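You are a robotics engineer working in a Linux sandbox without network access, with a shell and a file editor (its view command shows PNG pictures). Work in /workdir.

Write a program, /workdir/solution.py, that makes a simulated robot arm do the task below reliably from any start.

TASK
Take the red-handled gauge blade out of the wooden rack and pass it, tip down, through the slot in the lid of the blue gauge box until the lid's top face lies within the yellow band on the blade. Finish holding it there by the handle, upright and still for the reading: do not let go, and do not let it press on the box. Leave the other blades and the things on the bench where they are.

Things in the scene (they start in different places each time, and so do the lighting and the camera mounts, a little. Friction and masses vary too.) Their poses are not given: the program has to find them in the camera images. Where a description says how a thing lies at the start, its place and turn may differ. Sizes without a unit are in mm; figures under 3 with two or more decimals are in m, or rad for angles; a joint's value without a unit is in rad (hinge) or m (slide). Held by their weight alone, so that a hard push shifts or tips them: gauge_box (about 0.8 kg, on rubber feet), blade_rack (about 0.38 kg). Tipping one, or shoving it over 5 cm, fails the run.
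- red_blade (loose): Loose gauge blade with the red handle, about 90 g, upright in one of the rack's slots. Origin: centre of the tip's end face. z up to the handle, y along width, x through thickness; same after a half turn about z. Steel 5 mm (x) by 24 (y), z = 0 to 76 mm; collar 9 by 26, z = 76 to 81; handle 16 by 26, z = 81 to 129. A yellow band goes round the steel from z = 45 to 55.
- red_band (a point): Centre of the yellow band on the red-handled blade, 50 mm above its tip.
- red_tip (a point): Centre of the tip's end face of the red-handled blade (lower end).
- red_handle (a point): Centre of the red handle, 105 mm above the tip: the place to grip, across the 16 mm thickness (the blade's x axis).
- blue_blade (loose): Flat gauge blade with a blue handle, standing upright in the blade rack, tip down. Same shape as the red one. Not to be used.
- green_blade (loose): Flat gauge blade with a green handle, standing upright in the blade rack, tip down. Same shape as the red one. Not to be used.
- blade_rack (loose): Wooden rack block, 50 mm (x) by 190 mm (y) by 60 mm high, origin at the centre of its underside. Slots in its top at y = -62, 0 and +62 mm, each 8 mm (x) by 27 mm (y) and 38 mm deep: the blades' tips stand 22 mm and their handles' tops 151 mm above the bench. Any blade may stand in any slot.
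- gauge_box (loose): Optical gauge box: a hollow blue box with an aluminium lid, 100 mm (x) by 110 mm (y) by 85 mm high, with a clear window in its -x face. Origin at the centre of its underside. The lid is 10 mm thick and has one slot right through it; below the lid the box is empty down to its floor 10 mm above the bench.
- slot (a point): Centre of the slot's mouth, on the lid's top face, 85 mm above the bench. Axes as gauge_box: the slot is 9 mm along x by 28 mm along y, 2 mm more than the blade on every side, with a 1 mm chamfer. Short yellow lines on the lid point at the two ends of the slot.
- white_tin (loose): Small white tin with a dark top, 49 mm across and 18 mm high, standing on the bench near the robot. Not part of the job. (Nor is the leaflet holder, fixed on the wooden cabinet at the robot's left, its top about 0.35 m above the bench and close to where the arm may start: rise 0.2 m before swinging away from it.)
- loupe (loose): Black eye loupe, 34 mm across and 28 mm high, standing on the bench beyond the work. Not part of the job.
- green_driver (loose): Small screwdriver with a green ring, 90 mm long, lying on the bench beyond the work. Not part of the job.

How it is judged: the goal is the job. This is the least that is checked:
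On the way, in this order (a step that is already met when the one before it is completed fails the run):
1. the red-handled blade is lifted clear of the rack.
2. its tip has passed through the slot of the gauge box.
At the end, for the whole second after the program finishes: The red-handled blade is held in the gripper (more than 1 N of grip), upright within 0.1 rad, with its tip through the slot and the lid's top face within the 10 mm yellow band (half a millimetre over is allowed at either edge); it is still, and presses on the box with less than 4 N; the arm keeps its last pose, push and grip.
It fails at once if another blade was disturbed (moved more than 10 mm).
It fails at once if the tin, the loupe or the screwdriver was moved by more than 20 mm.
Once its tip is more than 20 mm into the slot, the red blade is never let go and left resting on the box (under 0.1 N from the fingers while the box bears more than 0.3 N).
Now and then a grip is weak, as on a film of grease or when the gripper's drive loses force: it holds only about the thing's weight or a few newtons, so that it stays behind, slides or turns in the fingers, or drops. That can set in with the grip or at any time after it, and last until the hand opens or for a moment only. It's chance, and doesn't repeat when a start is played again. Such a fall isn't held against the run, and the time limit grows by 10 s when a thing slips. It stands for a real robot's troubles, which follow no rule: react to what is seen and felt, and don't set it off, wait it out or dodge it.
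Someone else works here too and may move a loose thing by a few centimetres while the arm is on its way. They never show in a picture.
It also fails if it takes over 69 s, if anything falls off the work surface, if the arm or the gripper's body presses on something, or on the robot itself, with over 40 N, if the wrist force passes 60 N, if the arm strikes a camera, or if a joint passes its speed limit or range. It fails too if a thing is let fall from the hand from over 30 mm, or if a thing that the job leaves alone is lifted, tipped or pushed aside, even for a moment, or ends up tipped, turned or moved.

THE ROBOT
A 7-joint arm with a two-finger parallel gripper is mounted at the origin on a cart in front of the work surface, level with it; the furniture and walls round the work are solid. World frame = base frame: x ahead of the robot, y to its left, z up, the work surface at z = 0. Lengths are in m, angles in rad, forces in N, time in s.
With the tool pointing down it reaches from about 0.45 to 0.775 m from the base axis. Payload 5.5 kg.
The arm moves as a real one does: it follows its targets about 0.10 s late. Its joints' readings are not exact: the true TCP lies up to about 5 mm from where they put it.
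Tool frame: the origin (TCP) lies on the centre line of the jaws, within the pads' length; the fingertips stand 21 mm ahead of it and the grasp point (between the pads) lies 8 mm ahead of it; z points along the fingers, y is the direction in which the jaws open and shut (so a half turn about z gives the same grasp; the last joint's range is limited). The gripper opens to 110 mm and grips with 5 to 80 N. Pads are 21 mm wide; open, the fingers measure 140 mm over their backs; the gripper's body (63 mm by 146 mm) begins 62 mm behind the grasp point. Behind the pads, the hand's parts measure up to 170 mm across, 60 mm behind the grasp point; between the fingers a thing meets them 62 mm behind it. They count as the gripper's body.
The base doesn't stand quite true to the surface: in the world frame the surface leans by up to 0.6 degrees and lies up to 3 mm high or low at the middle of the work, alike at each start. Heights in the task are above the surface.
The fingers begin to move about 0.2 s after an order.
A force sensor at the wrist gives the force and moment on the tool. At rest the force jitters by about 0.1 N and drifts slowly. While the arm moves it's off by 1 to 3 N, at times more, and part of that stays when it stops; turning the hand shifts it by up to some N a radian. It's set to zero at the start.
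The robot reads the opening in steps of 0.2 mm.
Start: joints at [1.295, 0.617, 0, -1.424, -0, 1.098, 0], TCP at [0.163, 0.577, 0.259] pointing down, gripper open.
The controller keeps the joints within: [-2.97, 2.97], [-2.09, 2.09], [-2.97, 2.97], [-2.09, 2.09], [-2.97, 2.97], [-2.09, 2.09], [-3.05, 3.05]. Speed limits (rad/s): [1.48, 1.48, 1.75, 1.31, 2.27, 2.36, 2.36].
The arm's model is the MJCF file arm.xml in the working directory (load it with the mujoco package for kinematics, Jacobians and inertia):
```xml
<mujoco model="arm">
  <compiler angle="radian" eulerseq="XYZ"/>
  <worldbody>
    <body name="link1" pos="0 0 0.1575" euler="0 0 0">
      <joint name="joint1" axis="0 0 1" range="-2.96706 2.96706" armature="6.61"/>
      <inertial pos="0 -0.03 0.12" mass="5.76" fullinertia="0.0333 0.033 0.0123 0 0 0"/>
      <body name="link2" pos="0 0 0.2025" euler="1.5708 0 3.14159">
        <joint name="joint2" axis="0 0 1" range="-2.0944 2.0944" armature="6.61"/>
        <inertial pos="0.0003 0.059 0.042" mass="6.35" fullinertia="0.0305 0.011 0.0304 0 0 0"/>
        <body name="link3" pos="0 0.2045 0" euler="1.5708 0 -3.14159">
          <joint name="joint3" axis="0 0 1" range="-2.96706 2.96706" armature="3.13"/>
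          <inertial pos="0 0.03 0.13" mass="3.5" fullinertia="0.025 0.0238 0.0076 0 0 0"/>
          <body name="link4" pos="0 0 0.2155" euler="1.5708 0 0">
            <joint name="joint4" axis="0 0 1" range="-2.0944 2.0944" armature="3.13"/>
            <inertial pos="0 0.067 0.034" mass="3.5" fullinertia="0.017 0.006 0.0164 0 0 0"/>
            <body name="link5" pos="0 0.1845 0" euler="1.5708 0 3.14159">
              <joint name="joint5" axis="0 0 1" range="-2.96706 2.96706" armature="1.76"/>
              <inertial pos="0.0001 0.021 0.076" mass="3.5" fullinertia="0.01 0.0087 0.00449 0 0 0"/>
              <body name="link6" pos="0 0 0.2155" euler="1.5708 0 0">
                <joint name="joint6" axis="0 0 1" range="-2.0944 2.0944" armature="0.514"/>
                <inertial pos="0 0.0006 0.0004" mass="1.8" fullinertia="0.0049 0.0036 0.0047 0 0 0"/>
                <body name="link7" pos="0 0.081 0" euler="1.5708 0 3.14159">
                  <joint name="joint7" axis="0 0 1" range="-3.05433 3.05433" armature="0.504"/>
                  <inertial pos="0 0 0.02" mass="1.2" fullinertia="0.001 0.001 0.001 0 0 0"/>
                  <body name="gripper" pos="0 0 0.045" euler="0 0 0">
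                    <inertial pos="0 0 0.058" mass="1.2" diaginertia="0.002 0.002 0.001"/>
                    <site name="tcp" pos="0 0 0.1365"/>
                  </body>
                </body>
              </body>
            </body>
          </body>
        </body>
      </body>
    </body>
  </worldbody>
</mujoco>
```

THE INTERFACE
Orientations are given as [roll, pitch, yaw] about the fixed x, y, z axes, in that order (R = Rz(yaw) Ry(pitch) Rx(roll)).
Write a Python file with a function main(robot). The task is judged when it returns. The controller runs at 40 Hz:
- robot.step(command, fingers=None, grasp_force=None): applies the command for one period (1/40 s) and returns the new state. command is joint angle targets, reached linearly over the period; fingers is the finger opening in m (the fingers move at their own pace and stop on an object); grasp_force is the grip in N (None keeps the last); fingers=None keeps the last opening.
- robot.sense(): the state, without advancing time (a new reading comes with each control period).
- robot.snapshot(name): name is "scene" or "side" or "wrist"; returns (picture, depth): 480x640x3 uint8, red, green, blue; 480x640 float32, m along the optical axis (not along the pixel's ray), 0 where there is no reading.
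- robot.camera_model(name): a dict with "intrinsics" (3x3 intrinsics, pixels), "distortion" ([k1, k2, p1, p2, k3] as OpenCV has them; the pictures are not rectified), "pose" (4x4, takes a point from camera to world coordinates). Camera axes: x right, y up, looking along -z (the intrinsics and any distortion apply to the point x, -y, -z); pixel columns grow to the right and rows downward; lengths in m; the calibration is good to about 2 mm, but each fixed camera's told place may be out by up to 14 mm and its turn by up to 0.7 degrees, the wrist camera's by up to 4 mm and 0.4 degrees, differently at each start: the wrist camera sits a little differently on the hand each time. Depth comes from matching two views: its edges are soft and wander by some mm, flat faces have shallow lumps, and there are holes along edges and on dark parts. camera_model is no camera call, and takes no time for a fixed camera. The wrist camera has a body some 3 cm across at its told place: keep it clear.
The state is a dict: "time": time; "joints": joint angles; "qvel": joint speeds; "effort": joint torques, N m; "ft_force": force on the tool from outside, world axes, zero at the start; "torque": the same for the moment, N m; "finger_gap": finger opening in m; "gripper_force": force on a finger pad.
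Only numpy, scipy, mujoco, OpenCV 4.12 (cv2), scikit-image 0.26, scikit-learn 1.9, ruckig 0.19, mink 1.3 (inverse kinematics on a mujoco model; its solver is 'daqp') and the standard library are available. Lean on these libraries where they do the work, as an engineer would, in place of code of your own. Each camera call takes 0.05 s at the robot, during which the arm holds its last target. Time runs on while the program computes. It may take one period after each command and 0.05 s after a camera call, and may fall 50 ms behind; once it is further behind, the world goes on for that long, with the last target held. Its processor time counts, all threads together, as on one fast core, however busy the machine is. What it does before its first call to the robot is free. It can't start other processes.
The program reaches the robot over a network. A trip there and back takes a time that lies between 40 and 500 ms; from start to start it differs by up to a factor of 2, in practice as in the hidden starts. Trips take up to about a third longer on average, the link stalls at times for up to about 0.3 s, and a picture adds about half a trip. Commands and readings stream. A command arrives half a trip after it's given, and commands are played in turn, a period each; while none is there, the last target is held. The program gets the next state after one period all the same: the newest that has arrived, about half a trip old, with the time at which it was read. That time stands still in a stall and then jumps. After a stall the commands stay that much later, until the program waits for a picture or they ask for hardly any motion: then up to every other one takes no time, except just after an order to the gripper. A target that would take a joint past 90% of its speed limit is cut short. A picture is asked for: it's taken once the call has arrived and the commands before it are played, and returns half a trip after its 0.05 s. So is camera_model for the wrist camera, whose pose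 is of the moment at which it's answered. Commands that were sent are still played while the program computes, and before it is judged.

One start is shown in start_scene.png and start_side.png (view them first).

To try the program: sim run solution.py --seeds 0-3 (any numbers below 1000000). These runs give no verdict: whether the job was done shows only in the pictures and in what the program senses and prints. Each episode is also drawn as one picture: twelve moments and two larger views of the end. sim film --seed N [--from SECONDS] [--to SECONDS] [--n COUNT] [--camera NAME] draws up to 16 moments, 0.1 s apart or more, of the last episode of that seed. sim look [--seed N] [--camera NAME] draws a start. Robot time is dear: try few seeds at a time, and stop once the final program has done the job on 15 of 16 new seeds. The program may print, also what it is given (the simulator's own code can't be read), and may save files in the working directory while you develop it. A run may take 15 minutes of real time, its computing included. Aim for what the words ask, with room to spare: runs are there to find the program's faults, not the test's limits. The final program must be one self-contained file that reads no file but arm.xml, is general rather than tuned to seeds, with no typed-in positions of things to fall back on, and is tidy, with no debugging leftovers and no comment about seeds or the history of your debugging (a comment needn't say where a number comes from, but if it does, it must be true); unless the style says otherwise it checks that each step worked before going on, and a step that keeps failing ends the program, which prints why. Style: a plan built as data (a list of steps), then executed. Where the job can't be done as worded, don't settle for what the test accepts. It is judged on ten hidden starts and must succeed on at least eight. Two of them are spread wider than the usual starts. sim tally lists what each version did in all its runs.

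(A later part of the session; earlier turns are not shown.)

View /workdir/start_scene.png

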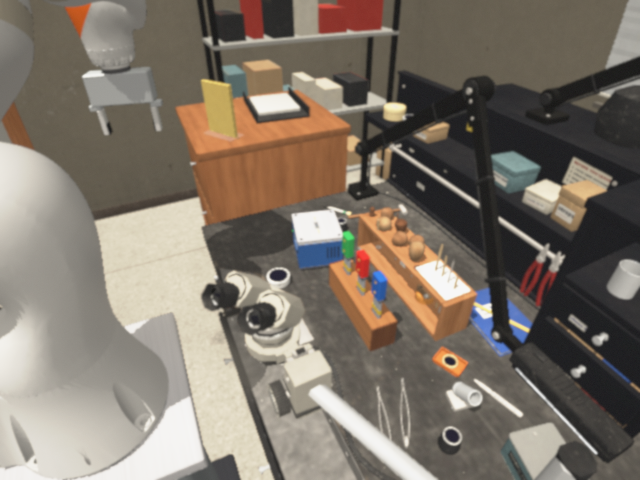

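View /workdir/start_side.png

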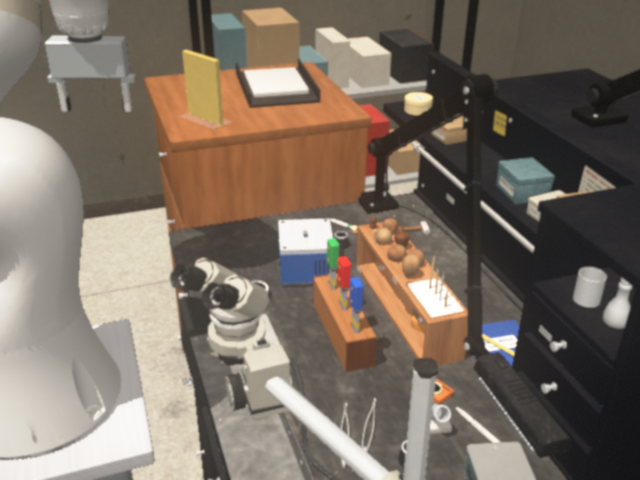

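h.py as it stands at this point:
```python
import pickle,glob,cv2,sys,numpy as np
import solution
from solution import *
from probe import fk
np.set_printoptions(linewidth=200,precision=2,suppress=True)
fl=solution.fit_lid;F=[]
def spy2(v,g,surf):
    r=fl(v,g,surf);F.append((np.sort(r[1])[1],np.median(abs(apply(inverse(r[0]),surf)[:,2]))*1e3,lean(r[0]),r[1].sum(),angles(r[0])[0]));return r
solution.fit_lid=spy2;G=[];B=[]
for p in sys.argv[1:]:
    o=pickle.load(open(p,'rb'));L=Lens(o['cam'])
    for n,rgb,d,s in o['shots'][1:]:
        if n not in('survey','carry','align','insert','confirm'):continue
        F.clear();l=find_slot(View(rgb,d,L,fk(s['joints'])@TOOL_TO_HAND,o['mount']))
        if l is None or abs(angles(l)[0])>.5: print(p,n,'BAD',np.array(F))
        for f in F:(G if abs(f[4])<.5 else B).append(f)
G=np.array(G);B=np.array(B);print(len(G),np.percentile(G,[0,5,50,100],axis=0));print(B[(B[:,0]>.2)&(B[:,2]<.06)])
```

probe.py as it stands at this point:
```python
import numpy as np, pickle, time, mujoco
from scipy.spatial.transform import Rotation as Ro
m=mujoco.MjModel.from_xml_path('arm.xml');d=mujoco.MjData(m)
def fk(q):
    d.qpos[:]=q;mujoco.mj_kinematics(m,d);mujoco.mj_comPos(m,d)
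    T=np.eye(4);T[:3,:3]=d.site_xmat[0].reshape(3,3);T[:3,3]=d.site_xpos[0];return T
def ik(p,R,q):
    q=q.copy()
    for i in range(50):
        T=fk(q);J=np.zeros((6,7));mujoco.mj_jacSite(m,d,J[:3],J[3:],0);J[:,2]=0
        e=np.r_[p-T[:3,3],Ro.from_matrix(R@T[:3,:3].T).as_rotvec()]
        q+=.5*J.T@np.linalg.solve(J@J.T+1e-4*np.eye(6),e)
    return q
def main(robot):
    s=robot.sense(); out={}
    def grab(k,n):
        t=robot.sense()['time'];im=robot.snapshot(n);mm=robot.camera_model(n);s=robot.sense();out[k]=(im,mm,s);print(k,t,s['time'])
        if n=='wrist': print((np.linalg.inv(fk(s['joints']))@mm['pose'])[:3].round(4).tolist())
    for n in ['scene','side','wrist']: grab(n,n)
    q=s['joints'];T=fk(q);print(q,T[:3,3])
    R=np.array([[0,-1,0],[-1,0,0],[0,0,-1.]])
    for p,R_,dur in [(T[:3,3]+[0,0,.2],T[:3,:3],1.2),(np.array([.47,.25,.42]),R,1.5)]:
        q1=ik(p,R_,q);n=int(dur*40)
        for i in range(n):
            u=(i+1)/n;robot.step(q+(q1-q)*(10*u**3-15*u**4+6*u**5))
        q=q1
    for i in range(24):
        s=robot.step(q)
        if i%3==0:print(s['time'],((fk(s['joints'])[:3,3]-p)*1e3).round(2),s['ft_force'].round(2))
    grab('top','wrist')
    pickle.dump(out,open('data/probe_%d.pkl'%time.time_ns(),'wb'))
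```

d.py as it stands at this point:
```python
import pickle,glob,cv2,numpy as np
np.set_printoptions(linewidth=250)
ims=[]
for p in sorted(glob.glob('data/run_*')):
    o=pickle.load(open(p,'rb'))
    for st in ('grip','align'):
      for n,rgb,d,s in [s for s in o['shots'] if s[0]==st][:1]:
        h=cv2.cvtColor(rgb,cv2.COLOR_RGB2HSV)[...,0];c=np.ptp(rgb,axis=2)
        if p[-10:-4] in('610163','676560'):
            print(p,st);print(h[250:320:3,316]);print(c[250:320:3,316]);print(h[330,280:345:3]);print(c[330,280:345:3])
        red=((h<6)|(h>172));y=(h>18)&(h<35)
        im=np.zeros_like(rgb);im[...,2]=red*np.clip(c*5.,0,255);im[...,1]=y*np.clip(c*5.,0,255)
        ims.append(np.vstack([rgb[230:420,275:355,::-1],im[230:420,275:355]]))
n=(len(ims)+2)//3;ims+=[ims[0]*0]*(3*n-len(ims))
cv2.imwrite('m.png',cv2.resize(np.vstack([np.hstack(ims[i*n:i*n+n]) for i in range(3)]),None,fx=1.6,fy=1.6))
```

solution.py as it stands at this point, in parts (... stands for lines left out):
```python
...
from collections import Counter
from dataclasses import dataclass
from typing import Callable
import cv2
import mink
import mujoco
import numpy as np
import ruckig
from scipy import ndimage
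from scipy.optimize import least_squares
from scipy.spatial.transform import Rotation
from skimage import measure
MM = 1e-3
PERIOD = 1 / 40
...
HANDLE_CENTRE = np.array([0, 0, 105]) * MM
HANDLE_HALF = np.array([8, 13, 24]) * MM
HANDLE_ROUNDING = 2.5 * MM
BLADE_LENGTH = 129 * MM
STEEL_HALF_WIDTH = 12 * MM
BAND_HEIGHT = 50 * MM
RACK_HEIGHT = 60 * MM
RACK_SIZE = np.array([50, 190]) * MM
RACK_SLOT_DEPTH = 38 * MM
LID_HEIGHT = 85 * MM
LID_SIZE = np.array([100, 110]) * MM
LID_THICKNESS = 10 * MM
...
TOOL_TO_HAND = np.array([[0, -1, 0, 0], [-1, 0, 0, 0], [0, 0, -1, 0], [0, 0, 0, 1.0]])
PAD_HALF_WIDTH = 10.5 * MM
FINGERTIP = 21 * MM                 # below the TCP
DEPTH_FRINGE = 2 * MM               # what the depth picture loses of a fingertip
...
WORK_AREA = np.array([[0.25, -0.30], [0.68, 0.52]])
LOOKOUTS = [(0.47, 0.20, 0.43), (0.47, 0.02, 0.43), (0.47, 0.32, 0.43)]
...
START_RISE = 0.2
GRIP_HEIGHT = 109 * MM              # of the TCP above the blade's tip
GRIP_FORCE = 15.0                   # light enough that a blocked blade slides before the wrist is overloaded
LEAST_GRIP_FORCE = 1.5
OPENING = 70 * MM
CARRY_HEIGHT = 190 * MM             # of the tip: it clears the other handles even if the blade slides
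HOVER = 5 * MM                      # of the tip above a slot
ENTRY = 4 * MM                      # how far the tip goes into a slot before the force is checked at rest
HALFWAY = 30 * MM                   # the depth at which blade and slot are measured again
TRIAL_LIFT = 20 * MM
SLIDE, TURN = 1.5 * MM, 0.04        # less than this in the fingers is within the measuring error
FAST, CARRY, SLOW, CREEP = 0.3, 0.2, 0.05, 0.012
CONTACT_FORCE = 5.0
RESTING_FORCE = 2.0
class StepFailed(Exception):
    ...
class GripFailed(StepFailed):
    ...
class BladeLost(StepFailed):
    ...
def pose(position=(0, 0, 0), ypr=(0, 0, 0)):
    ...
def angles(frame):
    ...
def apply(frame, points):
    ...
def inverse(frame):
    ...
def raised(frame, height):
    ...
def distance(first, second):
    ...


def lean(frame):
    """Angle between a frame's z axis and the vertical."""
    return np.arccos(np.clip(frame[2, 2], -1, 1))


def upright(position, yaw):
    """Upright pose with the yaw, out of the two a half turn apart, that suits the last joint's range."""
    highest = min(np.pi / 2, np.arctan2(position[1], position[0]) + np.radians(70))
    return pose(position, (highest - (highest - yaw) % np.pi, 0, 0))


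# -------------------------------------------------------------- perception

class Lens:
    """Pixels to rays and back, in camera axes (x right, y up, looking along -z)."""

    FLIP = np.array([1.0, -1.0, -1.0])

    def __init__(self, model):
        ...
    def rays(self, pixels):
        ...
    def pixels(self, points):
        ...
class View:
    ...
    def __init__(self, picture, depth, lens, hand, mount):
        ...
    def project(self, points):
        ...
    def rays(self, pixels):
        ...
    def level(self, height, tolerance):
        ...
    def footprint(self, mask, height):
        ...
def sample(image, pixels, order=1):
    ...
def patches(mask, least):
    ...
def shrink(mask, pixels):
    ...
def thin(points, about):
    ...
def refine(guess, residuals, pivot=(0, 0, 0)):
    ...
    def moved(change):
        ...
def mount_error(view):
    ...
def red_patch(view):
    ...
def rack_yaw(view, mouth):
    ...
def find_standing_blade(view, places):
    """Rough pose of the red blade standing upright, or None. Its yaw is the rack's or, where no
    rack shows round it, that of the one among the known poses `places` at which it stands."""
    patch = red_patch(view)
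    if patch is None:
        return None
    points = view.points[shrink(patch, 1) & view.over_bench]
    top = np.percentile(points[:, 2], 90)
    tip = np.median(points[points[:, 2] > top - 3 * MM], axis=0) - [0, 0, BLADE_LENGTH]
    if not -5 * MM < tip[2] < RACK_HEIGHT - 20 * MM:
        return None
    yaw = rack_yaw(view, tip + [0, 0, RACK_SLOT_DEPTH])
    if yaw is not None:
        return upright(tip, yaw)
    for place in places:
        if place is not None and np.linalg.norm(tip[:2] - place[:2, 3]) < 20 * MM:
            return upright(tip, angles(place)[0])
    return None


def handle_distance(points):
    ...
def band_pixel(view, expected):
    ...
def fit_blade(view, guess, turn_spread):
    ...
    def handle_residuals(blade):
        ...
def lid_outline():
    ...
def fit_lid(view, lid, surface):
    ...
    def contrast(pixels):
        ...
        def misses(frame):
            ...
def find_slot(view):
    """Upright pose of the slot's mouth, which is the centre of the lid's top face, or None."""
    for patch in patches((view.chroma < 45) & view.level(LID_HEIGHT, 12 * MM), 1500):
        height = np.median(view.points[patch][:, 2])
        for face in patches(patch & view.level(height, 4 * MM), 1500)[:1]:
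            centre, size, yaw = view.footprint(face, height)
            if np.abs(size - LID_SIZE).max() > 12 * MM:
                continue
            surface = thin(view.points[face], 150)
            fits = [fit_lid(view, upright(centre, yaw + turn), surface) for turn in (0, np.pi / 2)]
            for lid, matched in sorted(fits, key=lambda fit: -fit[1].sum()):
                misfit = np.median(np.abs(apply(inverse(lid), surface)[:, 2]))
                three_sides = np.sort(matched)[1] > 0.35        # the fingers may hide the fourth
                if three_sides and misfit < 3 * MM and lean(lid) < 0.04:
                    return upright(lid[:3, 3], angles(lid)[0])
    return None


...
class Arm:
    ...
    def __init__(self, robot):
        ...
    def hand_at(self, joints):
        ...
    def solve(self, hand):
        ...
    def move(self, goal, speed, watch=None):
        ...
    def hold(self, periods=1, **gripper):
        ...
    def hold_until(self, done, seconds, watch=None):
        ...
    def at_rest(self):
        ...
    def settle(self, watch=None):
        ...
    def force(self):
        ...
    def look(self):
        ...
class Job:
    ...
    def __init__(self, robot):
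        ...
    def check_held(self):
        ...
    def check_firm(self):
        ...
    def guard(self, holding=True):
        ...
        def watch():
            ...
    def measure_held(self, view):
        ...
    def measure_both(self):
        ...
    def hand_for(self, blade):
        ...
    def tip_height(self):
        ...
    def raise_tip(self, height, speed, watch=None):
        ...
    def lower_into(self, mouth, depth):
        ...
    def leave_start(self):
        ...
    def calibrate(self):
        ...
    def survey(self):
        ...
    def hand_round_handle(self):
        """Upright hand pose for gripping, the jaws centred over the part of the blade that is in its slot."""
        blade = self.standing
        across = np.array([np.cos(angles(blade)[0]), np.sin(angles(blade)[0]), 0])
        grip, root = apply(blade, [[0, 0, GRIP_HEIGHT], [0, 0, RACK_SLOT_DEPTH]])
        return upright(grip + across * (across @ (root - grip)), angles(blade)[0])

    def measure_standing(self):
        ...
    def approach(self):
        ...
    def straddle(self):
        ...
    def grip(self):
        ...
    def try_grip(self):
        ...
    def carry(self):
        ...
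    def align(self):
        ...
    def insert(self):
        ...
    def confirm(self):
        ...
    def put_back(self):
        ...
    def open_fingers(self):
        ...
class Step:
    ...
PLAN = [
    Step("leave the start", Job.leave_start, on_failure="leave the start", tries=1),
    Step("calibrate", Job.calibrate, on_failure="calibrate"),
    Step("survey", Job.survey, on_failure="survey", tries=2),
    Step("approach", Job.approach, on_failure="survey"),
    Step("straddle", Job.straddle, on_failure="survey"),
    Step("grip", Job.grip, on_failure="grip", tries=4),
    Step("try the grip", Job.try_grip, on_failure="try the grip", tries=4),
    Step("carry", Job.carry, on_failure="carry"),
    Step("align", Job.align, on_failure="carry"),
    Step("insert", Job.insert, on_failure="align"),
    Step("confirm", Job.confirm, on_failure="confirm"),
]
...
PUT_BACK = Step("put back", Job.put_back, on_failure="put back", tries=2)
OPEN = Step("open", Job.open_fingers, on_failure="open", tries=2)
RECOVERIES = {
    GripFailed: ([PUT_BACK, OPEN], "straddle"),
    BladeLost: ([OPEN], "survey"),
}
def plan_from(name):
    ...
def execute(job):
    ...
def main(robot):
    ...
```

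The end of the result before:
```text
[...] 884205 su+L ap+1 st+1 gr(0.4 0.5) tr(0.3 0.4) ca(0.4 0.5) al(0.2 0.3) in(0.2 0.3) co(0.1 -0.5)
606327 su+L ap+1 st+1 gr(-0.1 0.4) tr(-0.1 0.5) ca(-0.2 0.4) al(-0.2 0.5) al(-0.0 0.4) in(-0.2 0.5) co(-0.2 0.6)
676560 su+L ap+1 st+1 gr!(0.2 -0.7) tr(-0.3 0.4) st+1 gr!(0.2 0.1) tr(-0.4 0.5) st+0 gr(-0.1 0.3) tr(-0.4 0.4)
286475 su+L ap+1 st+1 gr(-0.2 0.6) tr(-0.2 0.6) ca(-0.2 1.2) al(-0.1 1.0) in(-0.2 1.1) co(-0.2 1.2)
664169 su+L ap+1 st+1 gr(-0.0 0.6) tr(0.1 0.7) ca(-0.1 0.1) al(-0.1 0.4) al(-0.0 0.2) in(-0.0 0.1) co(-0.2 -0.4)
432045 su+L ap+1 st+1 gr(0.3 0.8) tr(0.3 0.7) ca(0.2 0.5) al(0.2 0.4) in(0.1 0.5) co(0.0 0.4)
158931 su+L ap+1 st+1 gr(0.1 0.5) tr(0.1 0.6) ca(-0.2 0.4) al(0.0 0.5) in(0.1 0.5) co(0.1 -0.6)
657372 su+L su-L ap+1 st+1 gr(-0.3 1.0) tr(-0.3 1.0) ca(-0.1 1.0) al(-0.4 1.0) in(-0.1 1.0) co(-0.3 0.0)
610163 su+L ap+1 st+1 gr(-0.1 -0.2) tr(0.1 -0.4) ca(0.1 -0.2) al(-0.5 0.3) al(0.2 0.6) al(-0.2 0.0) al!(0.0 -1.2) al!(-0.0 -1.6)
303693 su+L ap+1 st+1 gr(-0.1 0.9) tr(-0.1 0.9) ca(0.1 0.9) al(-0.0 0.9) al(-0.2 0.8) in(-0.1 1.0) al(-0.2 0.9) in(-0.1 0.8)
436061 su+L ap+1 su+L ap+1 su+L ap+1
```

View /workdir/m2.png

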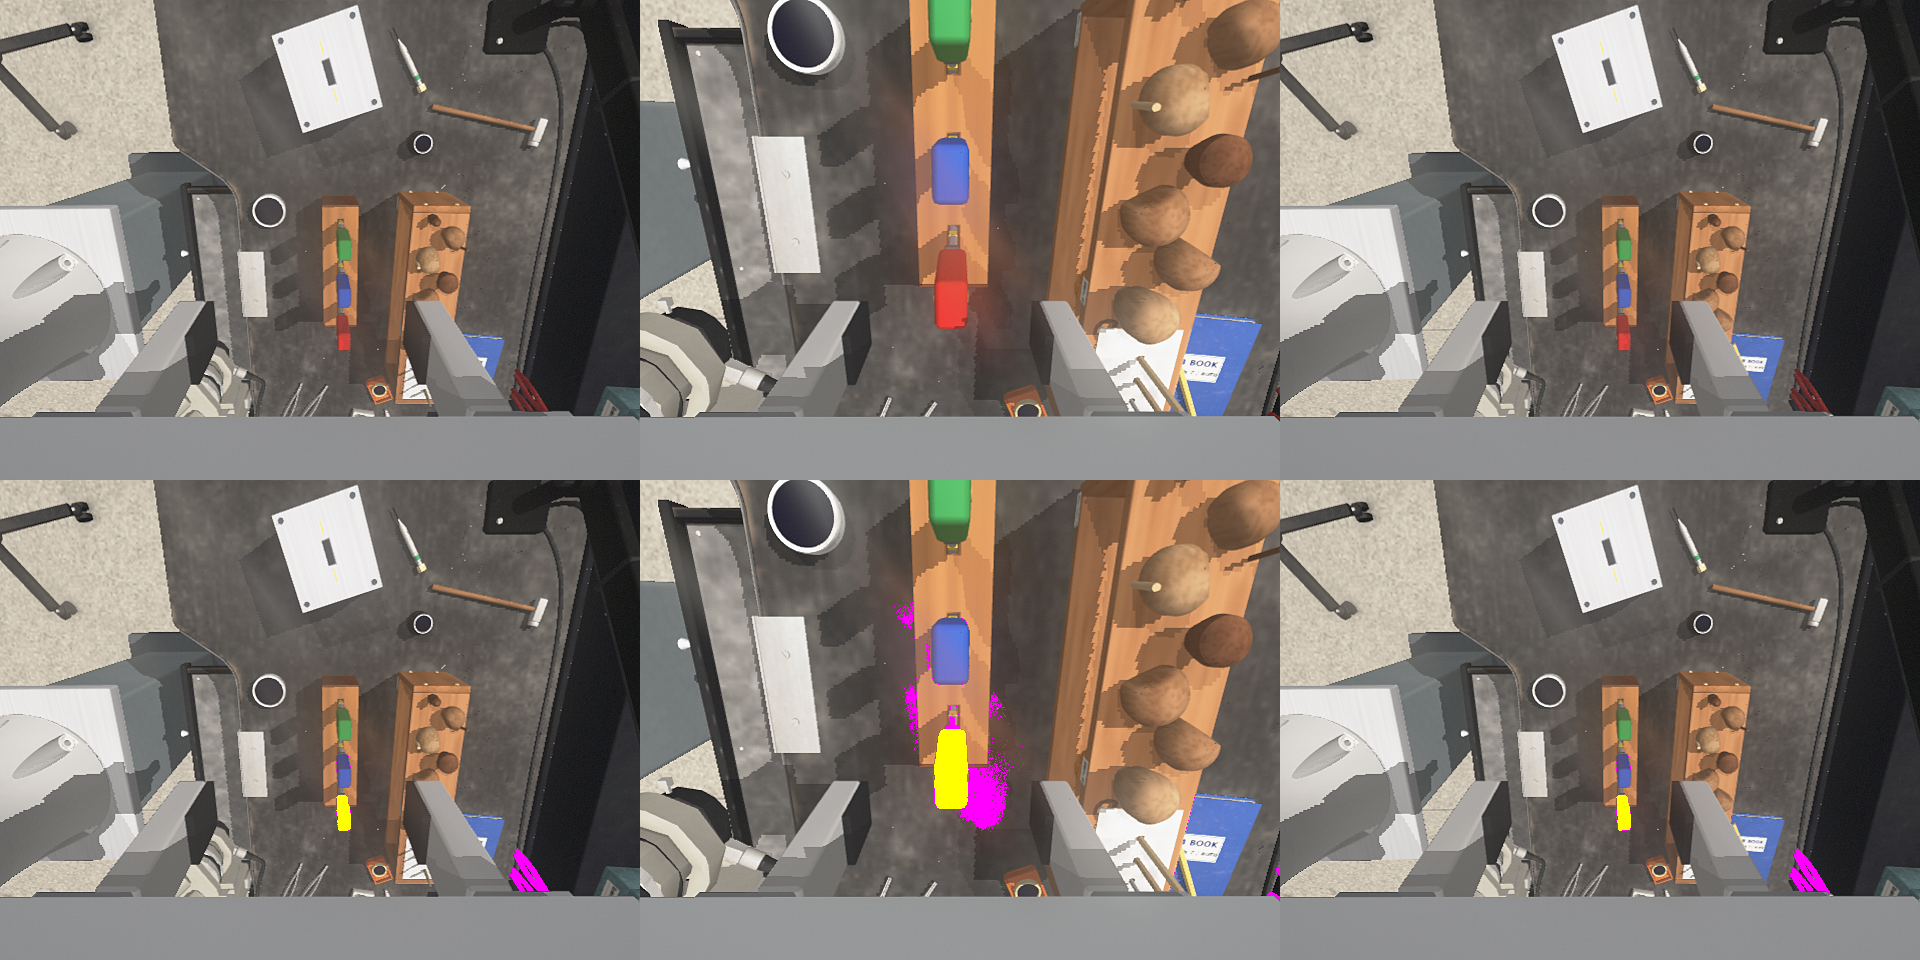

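```bash
cd /workdir; python - <<'E'
s=open('solution.py').read()
def rep(a,b,n=1):
    global s
    assert s.count(a)==n,a
    s=s.replace(a,b)
a=s.index('def upright');b=s.index('# -------------------------------------------------------------- perception')
s=s[:a]+'''def upright(position, yaw, hand):
    """Upright pose of a thing that is the same after a half turn. Of its two yaws, it takes the one
    that the hand already nearly has, or else the one that suits the last joint's range."""
    present = angles(hand)[0]
    turn = (yaw - present + np.pi / 2) % np.pi - np.pi / 2
    if abs(turn) < 0.2:
        return pose(position, (present + turn, 0, 0))
    highest = min(np.pi / 2, np.arctan2(position[1], position[0]) + np.radians(70))
    return pose(position, (highest - (highest - yaw) % np.pi, 0, 0))


'''+s[b:]
rep('upright(tip, yaw)','upright(tip, yaw, view.hand)')
rep('upright(tip, angles(place)[0])','upright(tip, angles(place)[0], view.hand)')
rep('fits = [fit_lid(view, upright(centre, yaw + turn), surface) for turn in (0, np.pi / 2)]','fits = [fit_lid(view, pose(centre, (yaw + turn, 0, 0)), surface) for turn in (0, np.pi / 2)]')
rep('upright(lid[:3, 3], angles(lid)[0])','upright(lid[:3, 3], angles(lid)[0], view.hand)')
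rep('return upright(grip + across * (across @ (root - grip)), angles(blade)[0])','return pose(grip + across * (across @ (root - grip)), (angles(blade)[0], 0, 0))')
open('solution.py','w').write(s)
E
python h.py data/run_* 2>&1 | tail -5 | cut -c1-150; python - <<'E'
import pickle,glob,numpy as np
from solution import *
from probe import fk
xs=[]
for p in glob.glob('data/run_*'):
    o=pickle.load(open(p,'rb'));L=Lens(o['cam'])
    for n,rgb,d,s in o['shots']:
        if n!='survey':continue
        v=View(rgb,d,L,fk(s['joints'])@TOOL_TO_HAND,o['mount']);m=((v.hue<7)|(v.hue>170))&(v.chroma>22)&v.valid&(v.points[...,0]>.6)&(v.points[...,2]>.08)
        xs.append(((m&v.over_bench).sum(),m.sum()))
print('stray red px in/all',np.max(xs,0))
E
sed -n '/^class Job/,$p' solution.py
```

```text
 [1.   0.67 0.01 3.13 3.03]
 [1.   0.73 0.01 3.13 3.03]
 [1.   0.65 0.01 3.13 3.03]
 [1.   0.59 0.01 3.13 3.03]
 [1.   0.64 0.01 3.13 3.03]]
stray red px in/all [  7 287]
class Job:
    """The steps, and what they have found out so far."""

    def __init__(self, robot):
        self.arm = Arm(robot)
        self.slot = None            # the slot's mouth in the world
        self.standing = None        # the blade in the world, where it stands or stood
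        self.seat = None            # the blade in the world, as it last stood in the rack
        self.held = None            # the blade in the hand frame
        self.withdrawn = False      # whether it has been drawn out of the slot in which it was gripped
        self.free_force = None      # the wrist force with the blade hanging free over the slot

    def check_held(self):
        if self.arm.state["finger_gap"] < HANDLE_HALF[0]:
            raise BladeLost("the blade has left the fingers")

    def check_firm(self):
        self.check_held()
        if self.arm.state["gripper_force"] < GRIP_FORCE / 2:
            raise GripFailed(f"the grip is weak ({self.arm.state['gripper_force']:.1f} N)")

    def guard(self, holding=True):
        """A watch for a move: stops it when the wrist force departs from what it is now."""
        before = np.array(self.arm.state["ft_force"])

        def watch():
            if holding:
                self.check_held()
            push = np.linalg.norm(self.arm.state["ft_force"] - before)
            if push > CONTACT_FORCE:
                raise StepFailed(f"unexpected contact ({push:.0f} N)")
        return watch

    def measure_held(self, view):
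        """Update the blade's pose in the hand; returns whether it has slid or turned there."""
        self.check_held()
        blade, band_seen = fit_blade(view, view.hand @ self.held, turn_spread=(0.3, 0.005, 0.005))
        if blade is None:
            raise StepFailed("the blade in the fingers cannot be made out")
        held = inverse(view.hand) @ blade
        change = inverse(self.held) @ held
        slipped = np.linalg.norm(apply(change, HANDLE_CENTRE) - HANDLE_CENTRE) > SLIDE or lean(change) > TURN
        if slipped or band_seen:    # the handle alone places the tip less well than an earlier view with the band
            self.held = held
        return slipped

    def measure_both(self):
        """Measure the held blade and the slot in one picture; returns whether the blade has slipped."""
        view = self.arm.look()
        slipped = self.measure_held(view)
        if lean(self.held) > 0.3 or self.arm.state["gripper_force"] < LEAST_GRIP_FORCE:
            raise GripFailed("the blade is held too badly to go on")
        slot = find_slot(view)
        if slot is None:
            raise StepFailed("the lid cannot be made out")
        self.slot = slot
        return slipped

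    def hand_for(self, blade):
        """The hand pose that puts the held blade at the pose `blade`."""
        return blade @ inverse(self.held)

    def tip_height(self):
        return (self.arm.target @ self.held)[2, 3]

    def raise_tip(self, height, speed, watch=None):
        self.arm.move(raised(self.arm.target, max(0.0, height - self.tip_height())), speed, watch or self.check_held)

    def lower_into(self, mouth, depth):
        """Pass the tip through a slot's mouth, making sure that it has gone in freely before going deep."""
        watch = self.guard()
        self.arm.move(self.hand_for(raised(mouth, -ENTRY)), CREEP, watch)
        self.arm.settle(watch)
        self.arm.move(self.hand_for(raised(mouth, -depth)), SLOW, watch)

    def leave_start(self):
        self.arm.move(raised(self.arm.target, START_RISE), FAST)

    def calibrate(self):
        self.arm.hold(fingers=110 * MM)
        self.arm.move(pose(LOOKOUTS[0]), FAST)
        error = mount_error(self.arm.look())
        if error is None or np.abs(error).max() > 10 * MM:
            raise StepFailed("the wrist camera does not see the fingers where they should be")
        self.arm.mount[:3, 3] -= error

    def survey(self):
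        arm = self.arm
        arm.hold(fingers=OPENING)
        arm.move(raised(arm.target, max(0.0, CARRY_HEIGHT + GRIP_HEIGHT - arm.target[2, 3])), CARRY)
        self.standing = None
        for lookout in LOOKOUTS:
            arm.move(pose(lookout), FAST)
            view = arm.look()
            slot = find_slot(view)
            self.slot = self.slot if slot is None else slot
            if self.standing is None:
                self.standing = find_standing_blade(view, [self.slot, self.seat])
            if self.standing is not None and self.slot is not None:
                return
        raise StepFailed("the gauge box is not to be seen" if self.slot is None
                         else "the red blade is not to be seen standing upright")

    def hand_round_handle(self):
        """Upright hand pose for gripping, the jaws centred over the part of the blade that is in its slot."""
        blade = self.standing
        across = np.array([np.cos(angles(blade)[0]), np.sin(angles(blade)[0]), 0])
        grip, root = apply(blade, [[0, 0, GRIP_HEIGHT], [0, 0, RACK_SLOT_DEPTH]])
        return pose(grip + across * (across @ (root - grip)), (angles(blade)[0], 0, 0))

    def measure_standing(self):
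        view = self.arm.look()
        guess = find_standing_blade(view, [self.standing])
        blade = None if guess is None else fit_blade(view, guess, turn_spread=(0.05, 0.02, 0.01))[0]
        if blade is None:
            raise StepFailed("the red blade cannot be made out from close by")
        self.standing = blade

    def approach(self):
        """Stop with the fingertips just over the handle, and follow it if it has been moved."""
        over = BLADE_LENGTH - GRIP_HEIGHT + FINGERTIP + 15 * MM
        if self.arm.target[2, 3] > self.hand_round_handle()[2, 3] + over + 50 * MM:
            self.arm.move(raised(self.hand_round_handle(), over + 50 * MM), FAST)
        for _ in range(3):
            self.arm.move(raised(self.hand_round_handle(), over), CARRY)
            self.measure_standing()
            if distance(self.arm.target, raised(self.hand_round_handle(), over)) < 8 * MM:
                self.arm.move(raised(self.hand_round_handle(), over), SLOW)
                return
        raise StepFailed("the red blade does not keep its place")

    def straddle(self):
        self.arm.move(self.hand_round_handle(), SLOW, self.guard(holding=False))
        self.measure_standing()
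        if distance(self.arm.target, self.hand_round_handle()) > 8 * MM:
            raise StepFailed("the handle is not between the fingers")
        self.arm.move(self.hand_round_handle(), SLOW)

    def grip(self):
        arm = self.arm
        self.withdrawn = False
        arm.hold(fingers=0.0, grasp_force=GRIP_FORCE)
        arm.hold_until(lambda: arm.state["finger_gap"] < 2 * HANDLE_HALF[0] + 2 * MM, 3.0)
        loose = inverse(arm.target) @ self.standing
        self.held = pose((0, *loose[1:3, 3]), (0, 0, angles(loose)[2]))     # the pads centre and square it
        view = arm.look()
        self.measure_held(view)
        if abs(arm.state["finger_gap"] - 2 * HANDLE_HALF[0]) > 2 * MM:
            raise GripFailed("the fingers have not closed flat on the handle")
        self.standing = view.hand @ self.held
        if np.linalg.norm((self.standing - self.slot)[:2, 3]) > LID_SIZE[0] / 2:
            self.seat = self.standing
        self.check_firm()

    def try_grip(self):
        """Lift a little, while a blade that slips can only settle back into its slot."""
        self.raise_tip(self.standing[2, 3] + TRIAL_LIFT, SLOW, self.guard())
        if self.measure_held(self.arm.look()):
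            raise GripFailed("the blade slides in the fingers")
        self.check_firm()

    def carry(self):
        self.withdrawn = True
        self.raise_tip(CARRY_HEIGHT, CARRY)
        self.arm.move(self.hand_for(raised(self.slot, CARRY_HEIGHT - self.slot[2, 3])), CARRY, self.check_held)
        self.measure_both()

    def align(self):
        """Hover over the slot until a picture shows the tip there, with neither blade nor box moving."""
        self.raise_tip(self.slot[2, 3] + HOVER, SLOW)
        for _ in range(4):
            self.arm.move(self.hand_for(raised(self.slot, HOVER)), CARRY / 2, self.guard())
            slipped = self.measure_both()
            goal = self.hand_for(raised(self.slot, HOVER))
            if not slipped and distance(self.arm.target, goal) < 2.5 * MM:
                self.arm.move(goal, SLOW)
                self.free_force = self.arm.force()
                return
        raise GripFailed("the tip does not keep its place over the slot")

    def insert(self):
        self.lower_into(self.slot, HALFWAY)
        self.measure_both()
        self.arm.move(self.hand_for(raised(self.slot, -BAND_HEIGHT)), SLOW, self.guard())

    def confirm(self):
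        """See that the lid is mid-band and feel that the blade hangs free; trim the pose until both hold."""
        for _ in range(4):
            slipped = self.measure_both()
            blade = self.arm.target @ self.held
            wanted = raised(self.slot, -BAND_HEIGHT)
            offset = apply(inverse(self.slot), apply(blade, [0, 0, BAND_HEIGHT]))
            push = self.arm.force() - self.free_force
            self.check_held()
            if slipped or abs(offset[2]) > 2 * MM or lean(blade) > 0.04:
                self.arm.move(self.hand_for(wanted), SLOW, self.guard())
            elif np.linalg.norm(push) > RESTING_FORCE:
                self.arm.move(pose(0.6 * MM * push / np.linalg.norm(push)) @ self.arm.target, CREEP)
            else:
                print(f"Holding: band centre {offset[2] / MM:+.1f} mm from the lid, "
                      f"{np.linalg.norm(offset[:2]) / MM:.1f} mm off the slot's centre, lean {lean(blade):.3f} rad, "
                      f"contact {np.linalg.norm(push):.1f} N, grip {self.arm.state['gripper_force']:.1f} N.")
                return
        raise GripFailed("the blade does not come to rest at its band")

    def put_back(self):
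        """Stand the blade on the bottom of a slot, so that it can be gripped afresh."""
        arm = self.arm
        if not self.withdrawn:
            arm.move(raised(arm.target, min(0.0, self.standing[2, 3] + MM - self.tip_height())), SLOW, self.guard())
            return
        mouth = pose(self.seat[:3, 3] + [0, 0, RACK_SLOT_DEPTH], (angles(self.seat)[0], 0, 0))
        self.raise_tip(self.slot[2, 3] + HOVER, SLOW)
        self.raise_tip(CARRY_HEIGHT, CARRY)
        arm.move(self.hand_for(raised(mouth, CARRY_HEIGHT - mouth[2, 3])), CARRY, self.check_held)
        self.measure_held(arm.look())
        arm.move(self.hand_for(raised(mouth, 2 * HOVER)), CARRY / 2, self.guard())
        self.measure_held(arm.look())
        arm.move(self.hand_for(raised(mouth, HOVER)), SLOW)
        self.lower_into(mouth, RACK_SLOT_DEPTH - MM)
        self.standing = self.seat

    def open_fingers(self):
        self.arm.hold(fingers=OPENING)
        if not self.arm.hold_until(lambda: abs(self.arm.state["finger_gap"] - OPENING) < 3 * MM, 2.5):
            raise StepFailed("the fingers did not open")


# -------------------------------------------------------------------- plan

@dataclass(frozen=True)
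class Step:
    name: str
    action: Callable[[Job], None]
    on_failure: str                 # the step to take up again from
    tries: int = 3


PLAN = [
    Step("leave the start", Job.leave_start, on_failure="leave the start", tries=1),
    Step("calibrate", Job.calibrate, on_failure="calibrate"),
    Step("survey", Job.survey, on_failure="survey", tries=2),
    Step("approach", Job.approach, on_failure="survey"),
    Step("straddle", Job.straddle, on_failure="survey"),
    Step("grip", Job.grip, on_failure="grip", tries=4),
    Step("try the grip", Job.try_grip, on_failure="try the grip", tries=4),
    Step("carry", Job.carry, on_failure="carry"),
    Step("align", Job.align, on_failure="carry"),
    Step("insert", Job.insert, on_failure="align"),
    Step("confirm", Job.confirm, on_failure="confirm"),
]

# Trouble with the grip, in whichever step, is met by these steps, and then by the plan from the one named.
PUT_BACK = Step("put back", Job.put_back, on_failure="put back", tries=2)
OPEN = Step("open", Job.open_fingers, on_failure="open", tries=2)
RECOVERIES = {
    GripFailed: ([PUT_BACK, OPEN], "straddle"),
    BladeLost: ([OPEN], "survey"),
}


def plan_from(name):
    return PLAN[[step.name for step in PLAN].index(name):]


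def execute(job):
    queue, failures = list(PLAN), Counter()
    while queue:
        step = queue[0]
        try:
            step.action(job)
            queue.pop(0)
        except StepFailed as failure:
            failures[step.name] += 1
            print(f"{job.arm.state['time']:.1f} s, {step.name}: {failure}.")
            if failures[step.name] >= step.tries:
                print(f"Giving up: '{step.name}' keeps failing.")
                return
            if type(failure) in RECOVERIES:
                steps, resume = RECOVERIES[type(failure)]
                queue = steps + plan_from(resume)
            elif step.on_failure != step.name:
                queue = plan_from(step.on_failure)


def main(robot):
    execute(Job(robot))
```

```bash
cd /workdir; sim run solution.py --seeds 301 | grep -v -e drawn -e printed:; sim run solution.py --seeds 400-415 | grep -v "printed:"
```

```text
seed 301: ran (22.24 s, 0.71 s of it while the program computed)
  peaks (forces smoothed over 0.04 s; joint_speed as a share of its limit): {'wrist_N': 2.86, 'joint_speed': 0.42}; upsets: ['gauge_box was moved 23 mm at 15.0 s']
    Holding: band centre +0.1 mm from the lid, 0.3 mm off the slot's centre, lean 0.002 rad, contact 0.2 N, grip 15.0 N.
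1 run
seed 400: ran (21.68 s, 0.6 s of it while the program computed)
  peaks (forces smoothed over 0.04 s; joint_speed as a share of its limit): {'wrist_N': 2.8, 'joint_speed': 0.42}
    Holding: band centre +0.1 mm from the lid, 0.1 mm off the slot's centre, lean 0.002 rad, contact 0.4 N, grip 15.0 N.
seed 401: ran (21.94 s, 0.74 s of it while the program computed)
  peaks (forces smoothed over 0.04 s; joint_speed as a share of its limit): {'wrist_N': 2.6, 'joint_speed': 0.46}; upsets: ['gauge_box was moved 19 mm at 15.2 s']
    Holding: band centre +0.1 mm from the lid, 0.3 mm off the slot's centre, lean 0.001 rad, contact 0.4 N, grip 15.0 N.
seed 402: ran (21.57 s, 0.57 s of it while the program computed)
  peaks (forces smoothed over 0.04 s; joint_speed as a share of its limit): {'wrist_N': 2.46, 'joint_speed': 0.42}; upsets: ['gauge_box was moved 20 mm at 13.8 s']
    Holding: band centre +0.0 mm from the lid, 0.1 mm off the slot's centre, lean 0.000 rad, contact 0.4 N, grip 15.0 N.
seed 403: ran (23.31 s, 0.76 s of it while the program computed)
  peaks (forces smoothed over 0.04 s; joint_speed as a share of its limit): {'wrist_N': 2.86, 'joint_speed': 0.42}; upsets: ['gauge_box was moved 28 mm at 15.9 s']
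    Holding: band centre +0.1 mm from the lid, 0.1 mm off the slot's centre, lean 0.001 rad, contact 0.1 N, grip 15.0 N.
seed 404: ran (22.06 s, 0.67 s of it while the program computed)
  peaks (forces smoothed over 0.04 s; joint_speed as a share of its limit): {'wrist_N': 2.79, 'joint_speed': 0.42}; upsets: ['gauge_box was moved 27 mm at 15.3 s']
    Holding: band centre +0.3 mm from the lid, 0.1 mm off the slot's centre, lean 0.000 rad, contact 0.3 N, grip 15.0 N.
seed 405: ran (20.88 s, 0.65 s of it while the program computed)
  peaks (forces smoothed over 0.04 s; joint_speed as a share of its limit): {'wrist_N': 2.74, 'joint_speed': 0.42}
    Holding: band centre -0.1 mm from the lid, 0.3 mm off the slot's centre, lean 0.002 rad, contact 0.3 N, grip 15.0 N.
seed 406: ran (22.22 s, 0.56 s of it while the program computed)
  peaks (forces smoothed over 0.04 s; joint_speed as a share of its limit): {'wrist_N': 5.05, 'joint_speed': 0.42}
    Holding: band centre +0.2 mm from the lid, 0.3 mm off the slot's centre, lean 0.000 rad, contact 0.2 N, grip 15.0 N.
seed 407: ran (20.27 s, 0.58 s of it while the program computed)
  peaks (forces smoothed over 0.04 s; joint_speed as a share of its limit): {'wrist_N': 5.79, 'joint_speed': 0.42}
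    Holding: band centre +0.1 mm from the lid, 0.2 mm off the slot's centre, lean 0.001 rad, contact 0.2 N, grip 15.0 N.
seed 408: ran (21.04 s, 0.59 s of it while the program computed)
  peaks (forces smoothed over 0.04 s; joint_speed as a share of its limit): {'wrist_N': 2.53, 'joint_speed': 0.42}; upsets: ['gauge_box was moved 26 mm at 13.2 s']
    Holding: band centre +0.2 mm from the lid, 0.2 mm off the slot's centre, lean 0.002 rad, contact 0.1 N, grip 15.0 N.
seed 409: ran (20.49 s, 0.73 s of it while the program computed)
  peaks (forces smoothed over 0.04 s; joint_speed as a share of its limit): {'wrist_N': 2.89, 'joint_speed': 0.42}
    Holding: band centre +0.1 mm from the lid, 0.1 mm off the slot's centre, lean 0.001 rad, contact 0.3 N, grip 15.0 N.
seed 410: ran (21.69 s, 0.75 s of it while the program computed)
  peaks (forces smoothed over 0.04 s; joint_speed as a share of its limit): {'wrist_N': 3.3, 'joint_speed': 0.42}
    Holding: band centre +0.2 mm from the lid, 0.0 mm off the slot's centre, lean 0.000 rad, contact 0.1 N, grip 15.0 N.
seed 411: ran (22.39 s, 0.85 s of it while the program computed)
  peaks (forces smoothed over 0.04 s; joint_speed as a share of its limit): {'wrist_N': 3.83, 'joint_speed': 0.42}; upsets: ['gauge_box was moved 29 mm at 15.8 s']
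    Holding: band centre -0.1 mm from the lid, 0.5 mm off the slot's centre, lean 0.002 rad, contact 0.1 N, grip 15.0 N.
seed 412: ran (20.85 s, 0.68 s of it while the program computed)
  peaks (forces smoothed over 0.04 s; joint_speed as a share of its limit): {'wrist_N': 5.36, 'joint_speed': 0.42}
    Holding: band centre +0.1 mm from the lid, 0.3 mm off the slot's centre, lean 0.003 rad, contact 0.2 N, grip 15.0 N.
seed 413: ran (21.7 s, 0.92 s of it while the program computed)
  peaks (forces smoothed over 0.04 s; joint_speed as a share of its limit): {'wrist_N': 2.46, 'joint_speed': 0.42}; upsets: ['gauge_box was moved 29 mm at 14.8 s']
    Holding: band centre -0.3 mm from the lid, 0.3 mm off the slot's centre, lean 0.005 rad, contact 0.2 N, grip 15.0 N.
seed 414: ran (20.59 s, 0.72 s of it while the program computed)
  peaks (forces smoothed over 0.04 s; joint_speed as a share of its limit): {'wrist_N': 5.66, 'joint_speed': 0.42}
    Holding: band centre +0.2 mm from the lid, 0.2 mm off the slot's centre, lean 0.001 rad, contact 0.1 N, grip 15.0 N.
seed 415: ran (20.62 s, 0.66 s of it while the program computed)
  peaks (forces smoothed over 0.04 s; joint_speed as a share of its limit): {'wrist_N': 2.42, 'joint_speed': 0.42}
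    Holding: band centre +0.2 mm from the lid, 0.1 mm off the slot's centre, lean 0.000 rad, contact 0.3 N, grip 15.0 N.
seed 400 drawn, picture: /workdir/pics/film_88_400.png
seed 401 drawn, picture: /workdir/pics/film_88_401.png
seed 402 drawn, picture: /workdir/pics/film_88_402.png
seed 403 drawn, picture: /workdir/pics/film_88_403.png
seed 404 drawn, picture: /workdir/pics/film_88_404.png
seed 405 drawn, picture: /workdir/pics/film_88_405.png
seed 406 drawn, picture: /workdir/pics/film_88_406.png
seed 407 drawn, picture: /workdir/pics/film_88_407.png
seed 408 drawn, picture: /workdir/pics/film_88_408.png
seed 409 drawn, picture: /workdir/pics/film_88_409.png
seed 410 drawn, picture: /workdir/pics/film_88_410.png
seed 411 drawn, picture: /workdir/pics/film_88_411.png
seed 412 drawn, picture: /workdir/pics/film_88_412.png
seed 413 drawn, picture: /workdir/pics/film_88_413.png
seed 414 drawn, picture: /workdir/pics/film_88_414.png
seed 415 drawn, picture: /workdir/pics/film_88_415.png
16 run
```

```bash
cd /workdir; python -c "
import cv2,numpy as np
I=[cv2.imread(f'pics/film_88_{s}.png') for s in range(400,416)]
T=[np.hstack([cv2.resize(i[880:1000,255:345],(240,320),interpolation=cv2.INTER_CUBIC),cv2.resize(i[740:1080,780:1035],(240,320))]) for i in I]
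cv2.imwrite('m.png',np.vstack([np.hstack(T[k:k+4]) for k in range(0,16,4)]))"; sim tally | tail -25; mkdir -p dev_files; mv [a-h].py hm.py mk.py f_*.py percep.py probe.py v0.py dev.py data dev_files/; ls; awk 'length>120' solution.py
```

View /workdir/m.png

```text
versions 1-1: 1 runs
version 2, probe.py: 6 runs, on seeds 0-5; peak wrist force 5 N, highest fall 0 mm, largest shift of a thing to be left alone 0 mm
version 3, v0.py: 4 runs, on seeds 0-3; peak wrist force 3 N, highest fall 0 mm, largest shift of a thing to be left alone 0 mm
version 4, dev.py: 4 runs, on seeds 0-3; peak wrist force 4 N, highest fall 0 mm, largest shift of a thing to be left alone 0 mm
version 5, f_return.py: 1 runs, on seeds 4; peak wrist force 3 N, highest fall 0 mm, largest shift of a thing to be left alone 0 mm
version 6, f_slide.py: 1 runs, on seeds 5; peak wrist force 5 N, highest fall 0 mm, largest shift of a thing to be left alone 0 mm
version 7, f_slide2.py: 1 runs, on seeds 6; peak wrist force 4 N, highest fall 5 mm, largest shift of a thing to be left alone 0 mm
version 8, f_drop.py: 1 runs, on seeds 7; peak wrist force 5 N, highest fall 34 mm, largest shift of a thing to be left alone 0 mm
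version 9, dev.py: 12 runs, on seeds 100-111; peak wrist force 38 N, highest fall 0 mm, largest shift of a thing to be left alone 0 mm
version 10, dev.py: 3 runs, on seeds 103,206,301; peak wrist force 42 N, highest fall 0 mm, largest shift of a thing to be left alone 0 mm
version 11, solution.py: 18 runs, on seeds 103,106,200-215; peak wrist force 6 N, highest fall 0 mm, largest shift of a thing to be left alone 0 mm
version 12, solution.py: 19 runs, on seeds 201,206,211,300-315; peak wrist force 6 N, highest fall 0 mm, largest shift of a thing to be left alone 0 mm
version 13, solution.py as it stands: 17 runs, on seeds 301,400-415; peak wrist force 6 N, highest fall 0 mm, largest shift of a thing to be left alone 0 mm
arm.xml
dev_files
m.png
m2.png
pics
solution.py
start_scene.png
start_side.png
```

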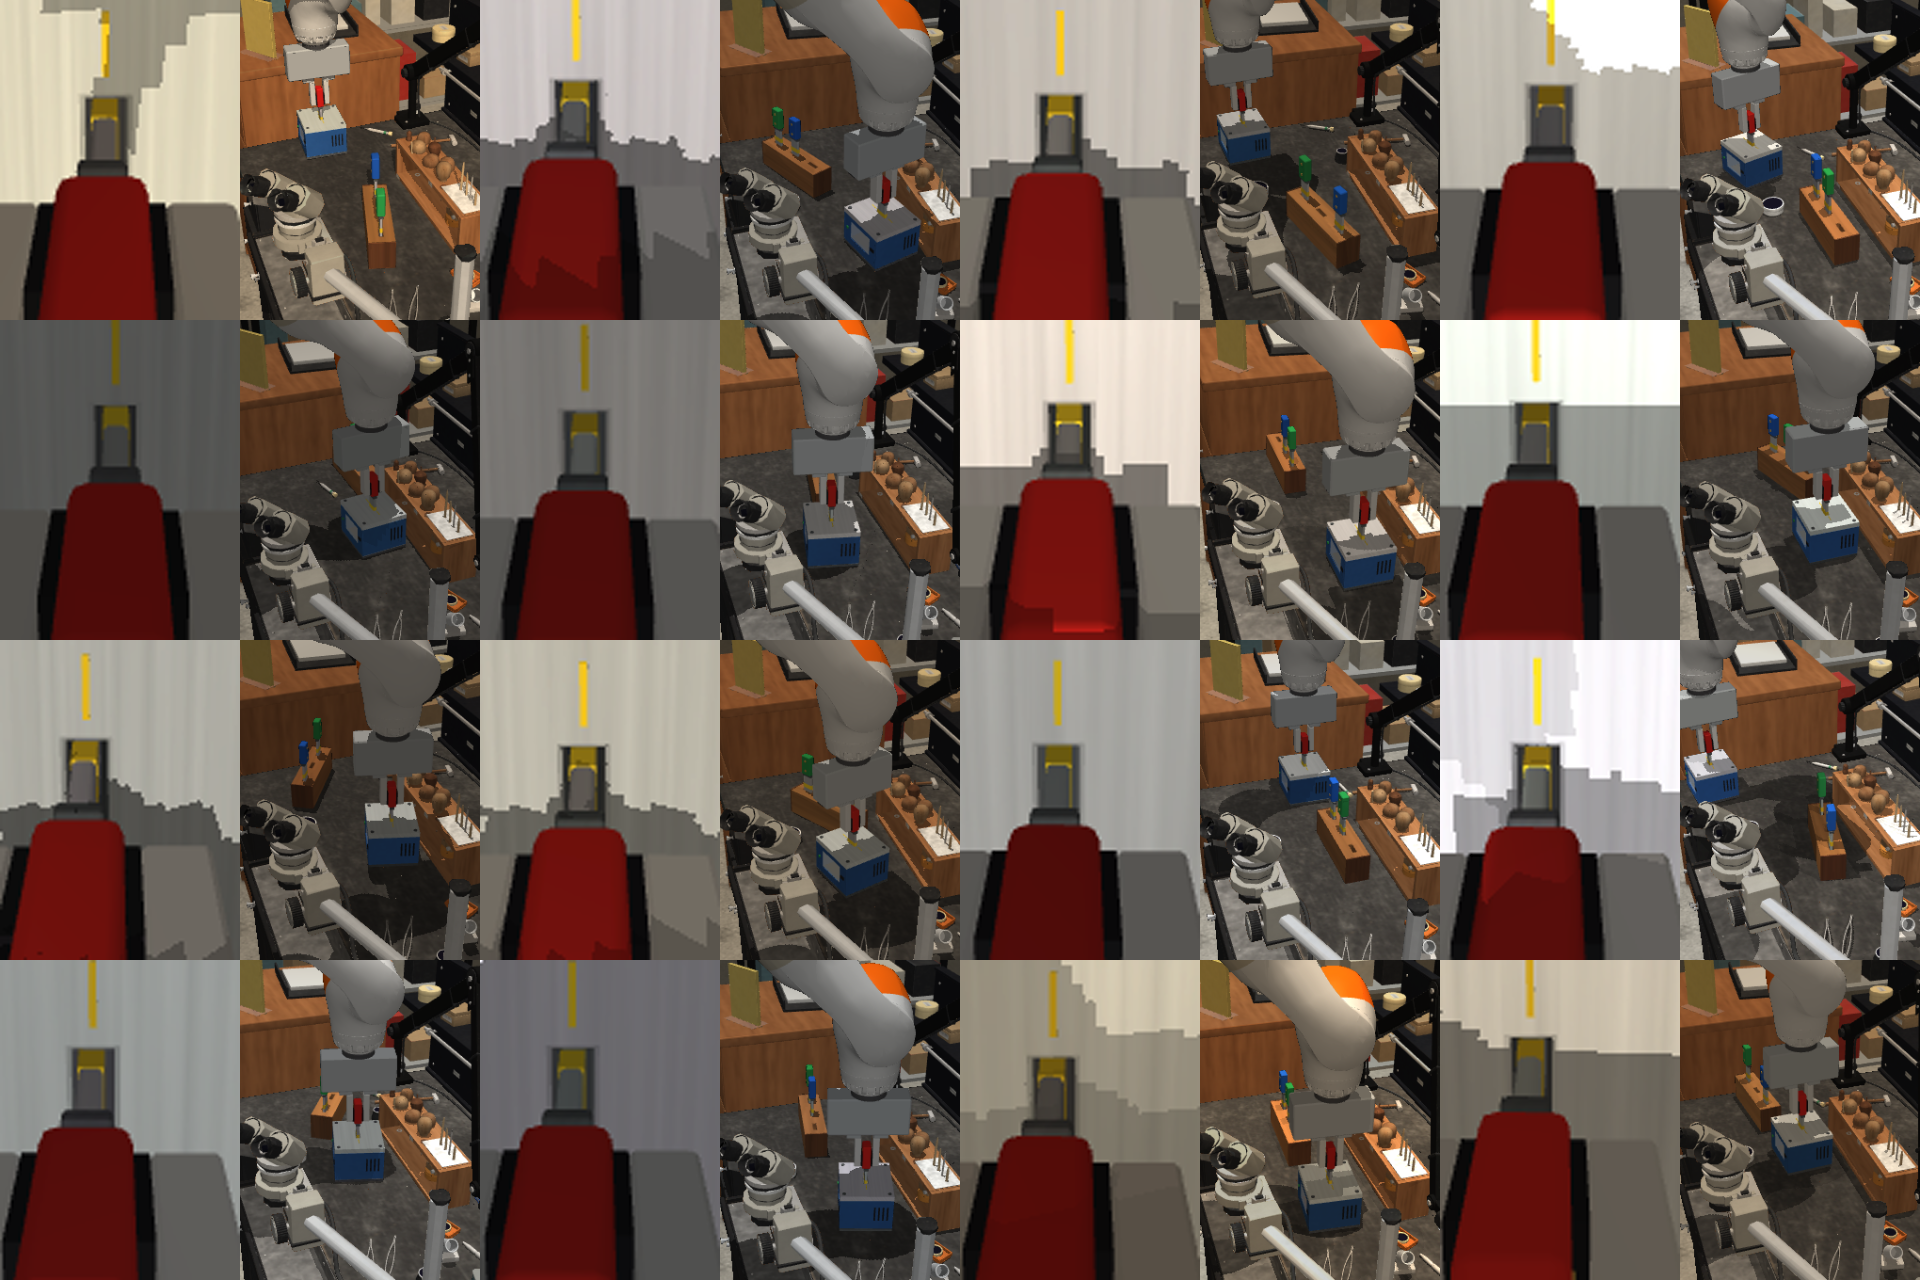

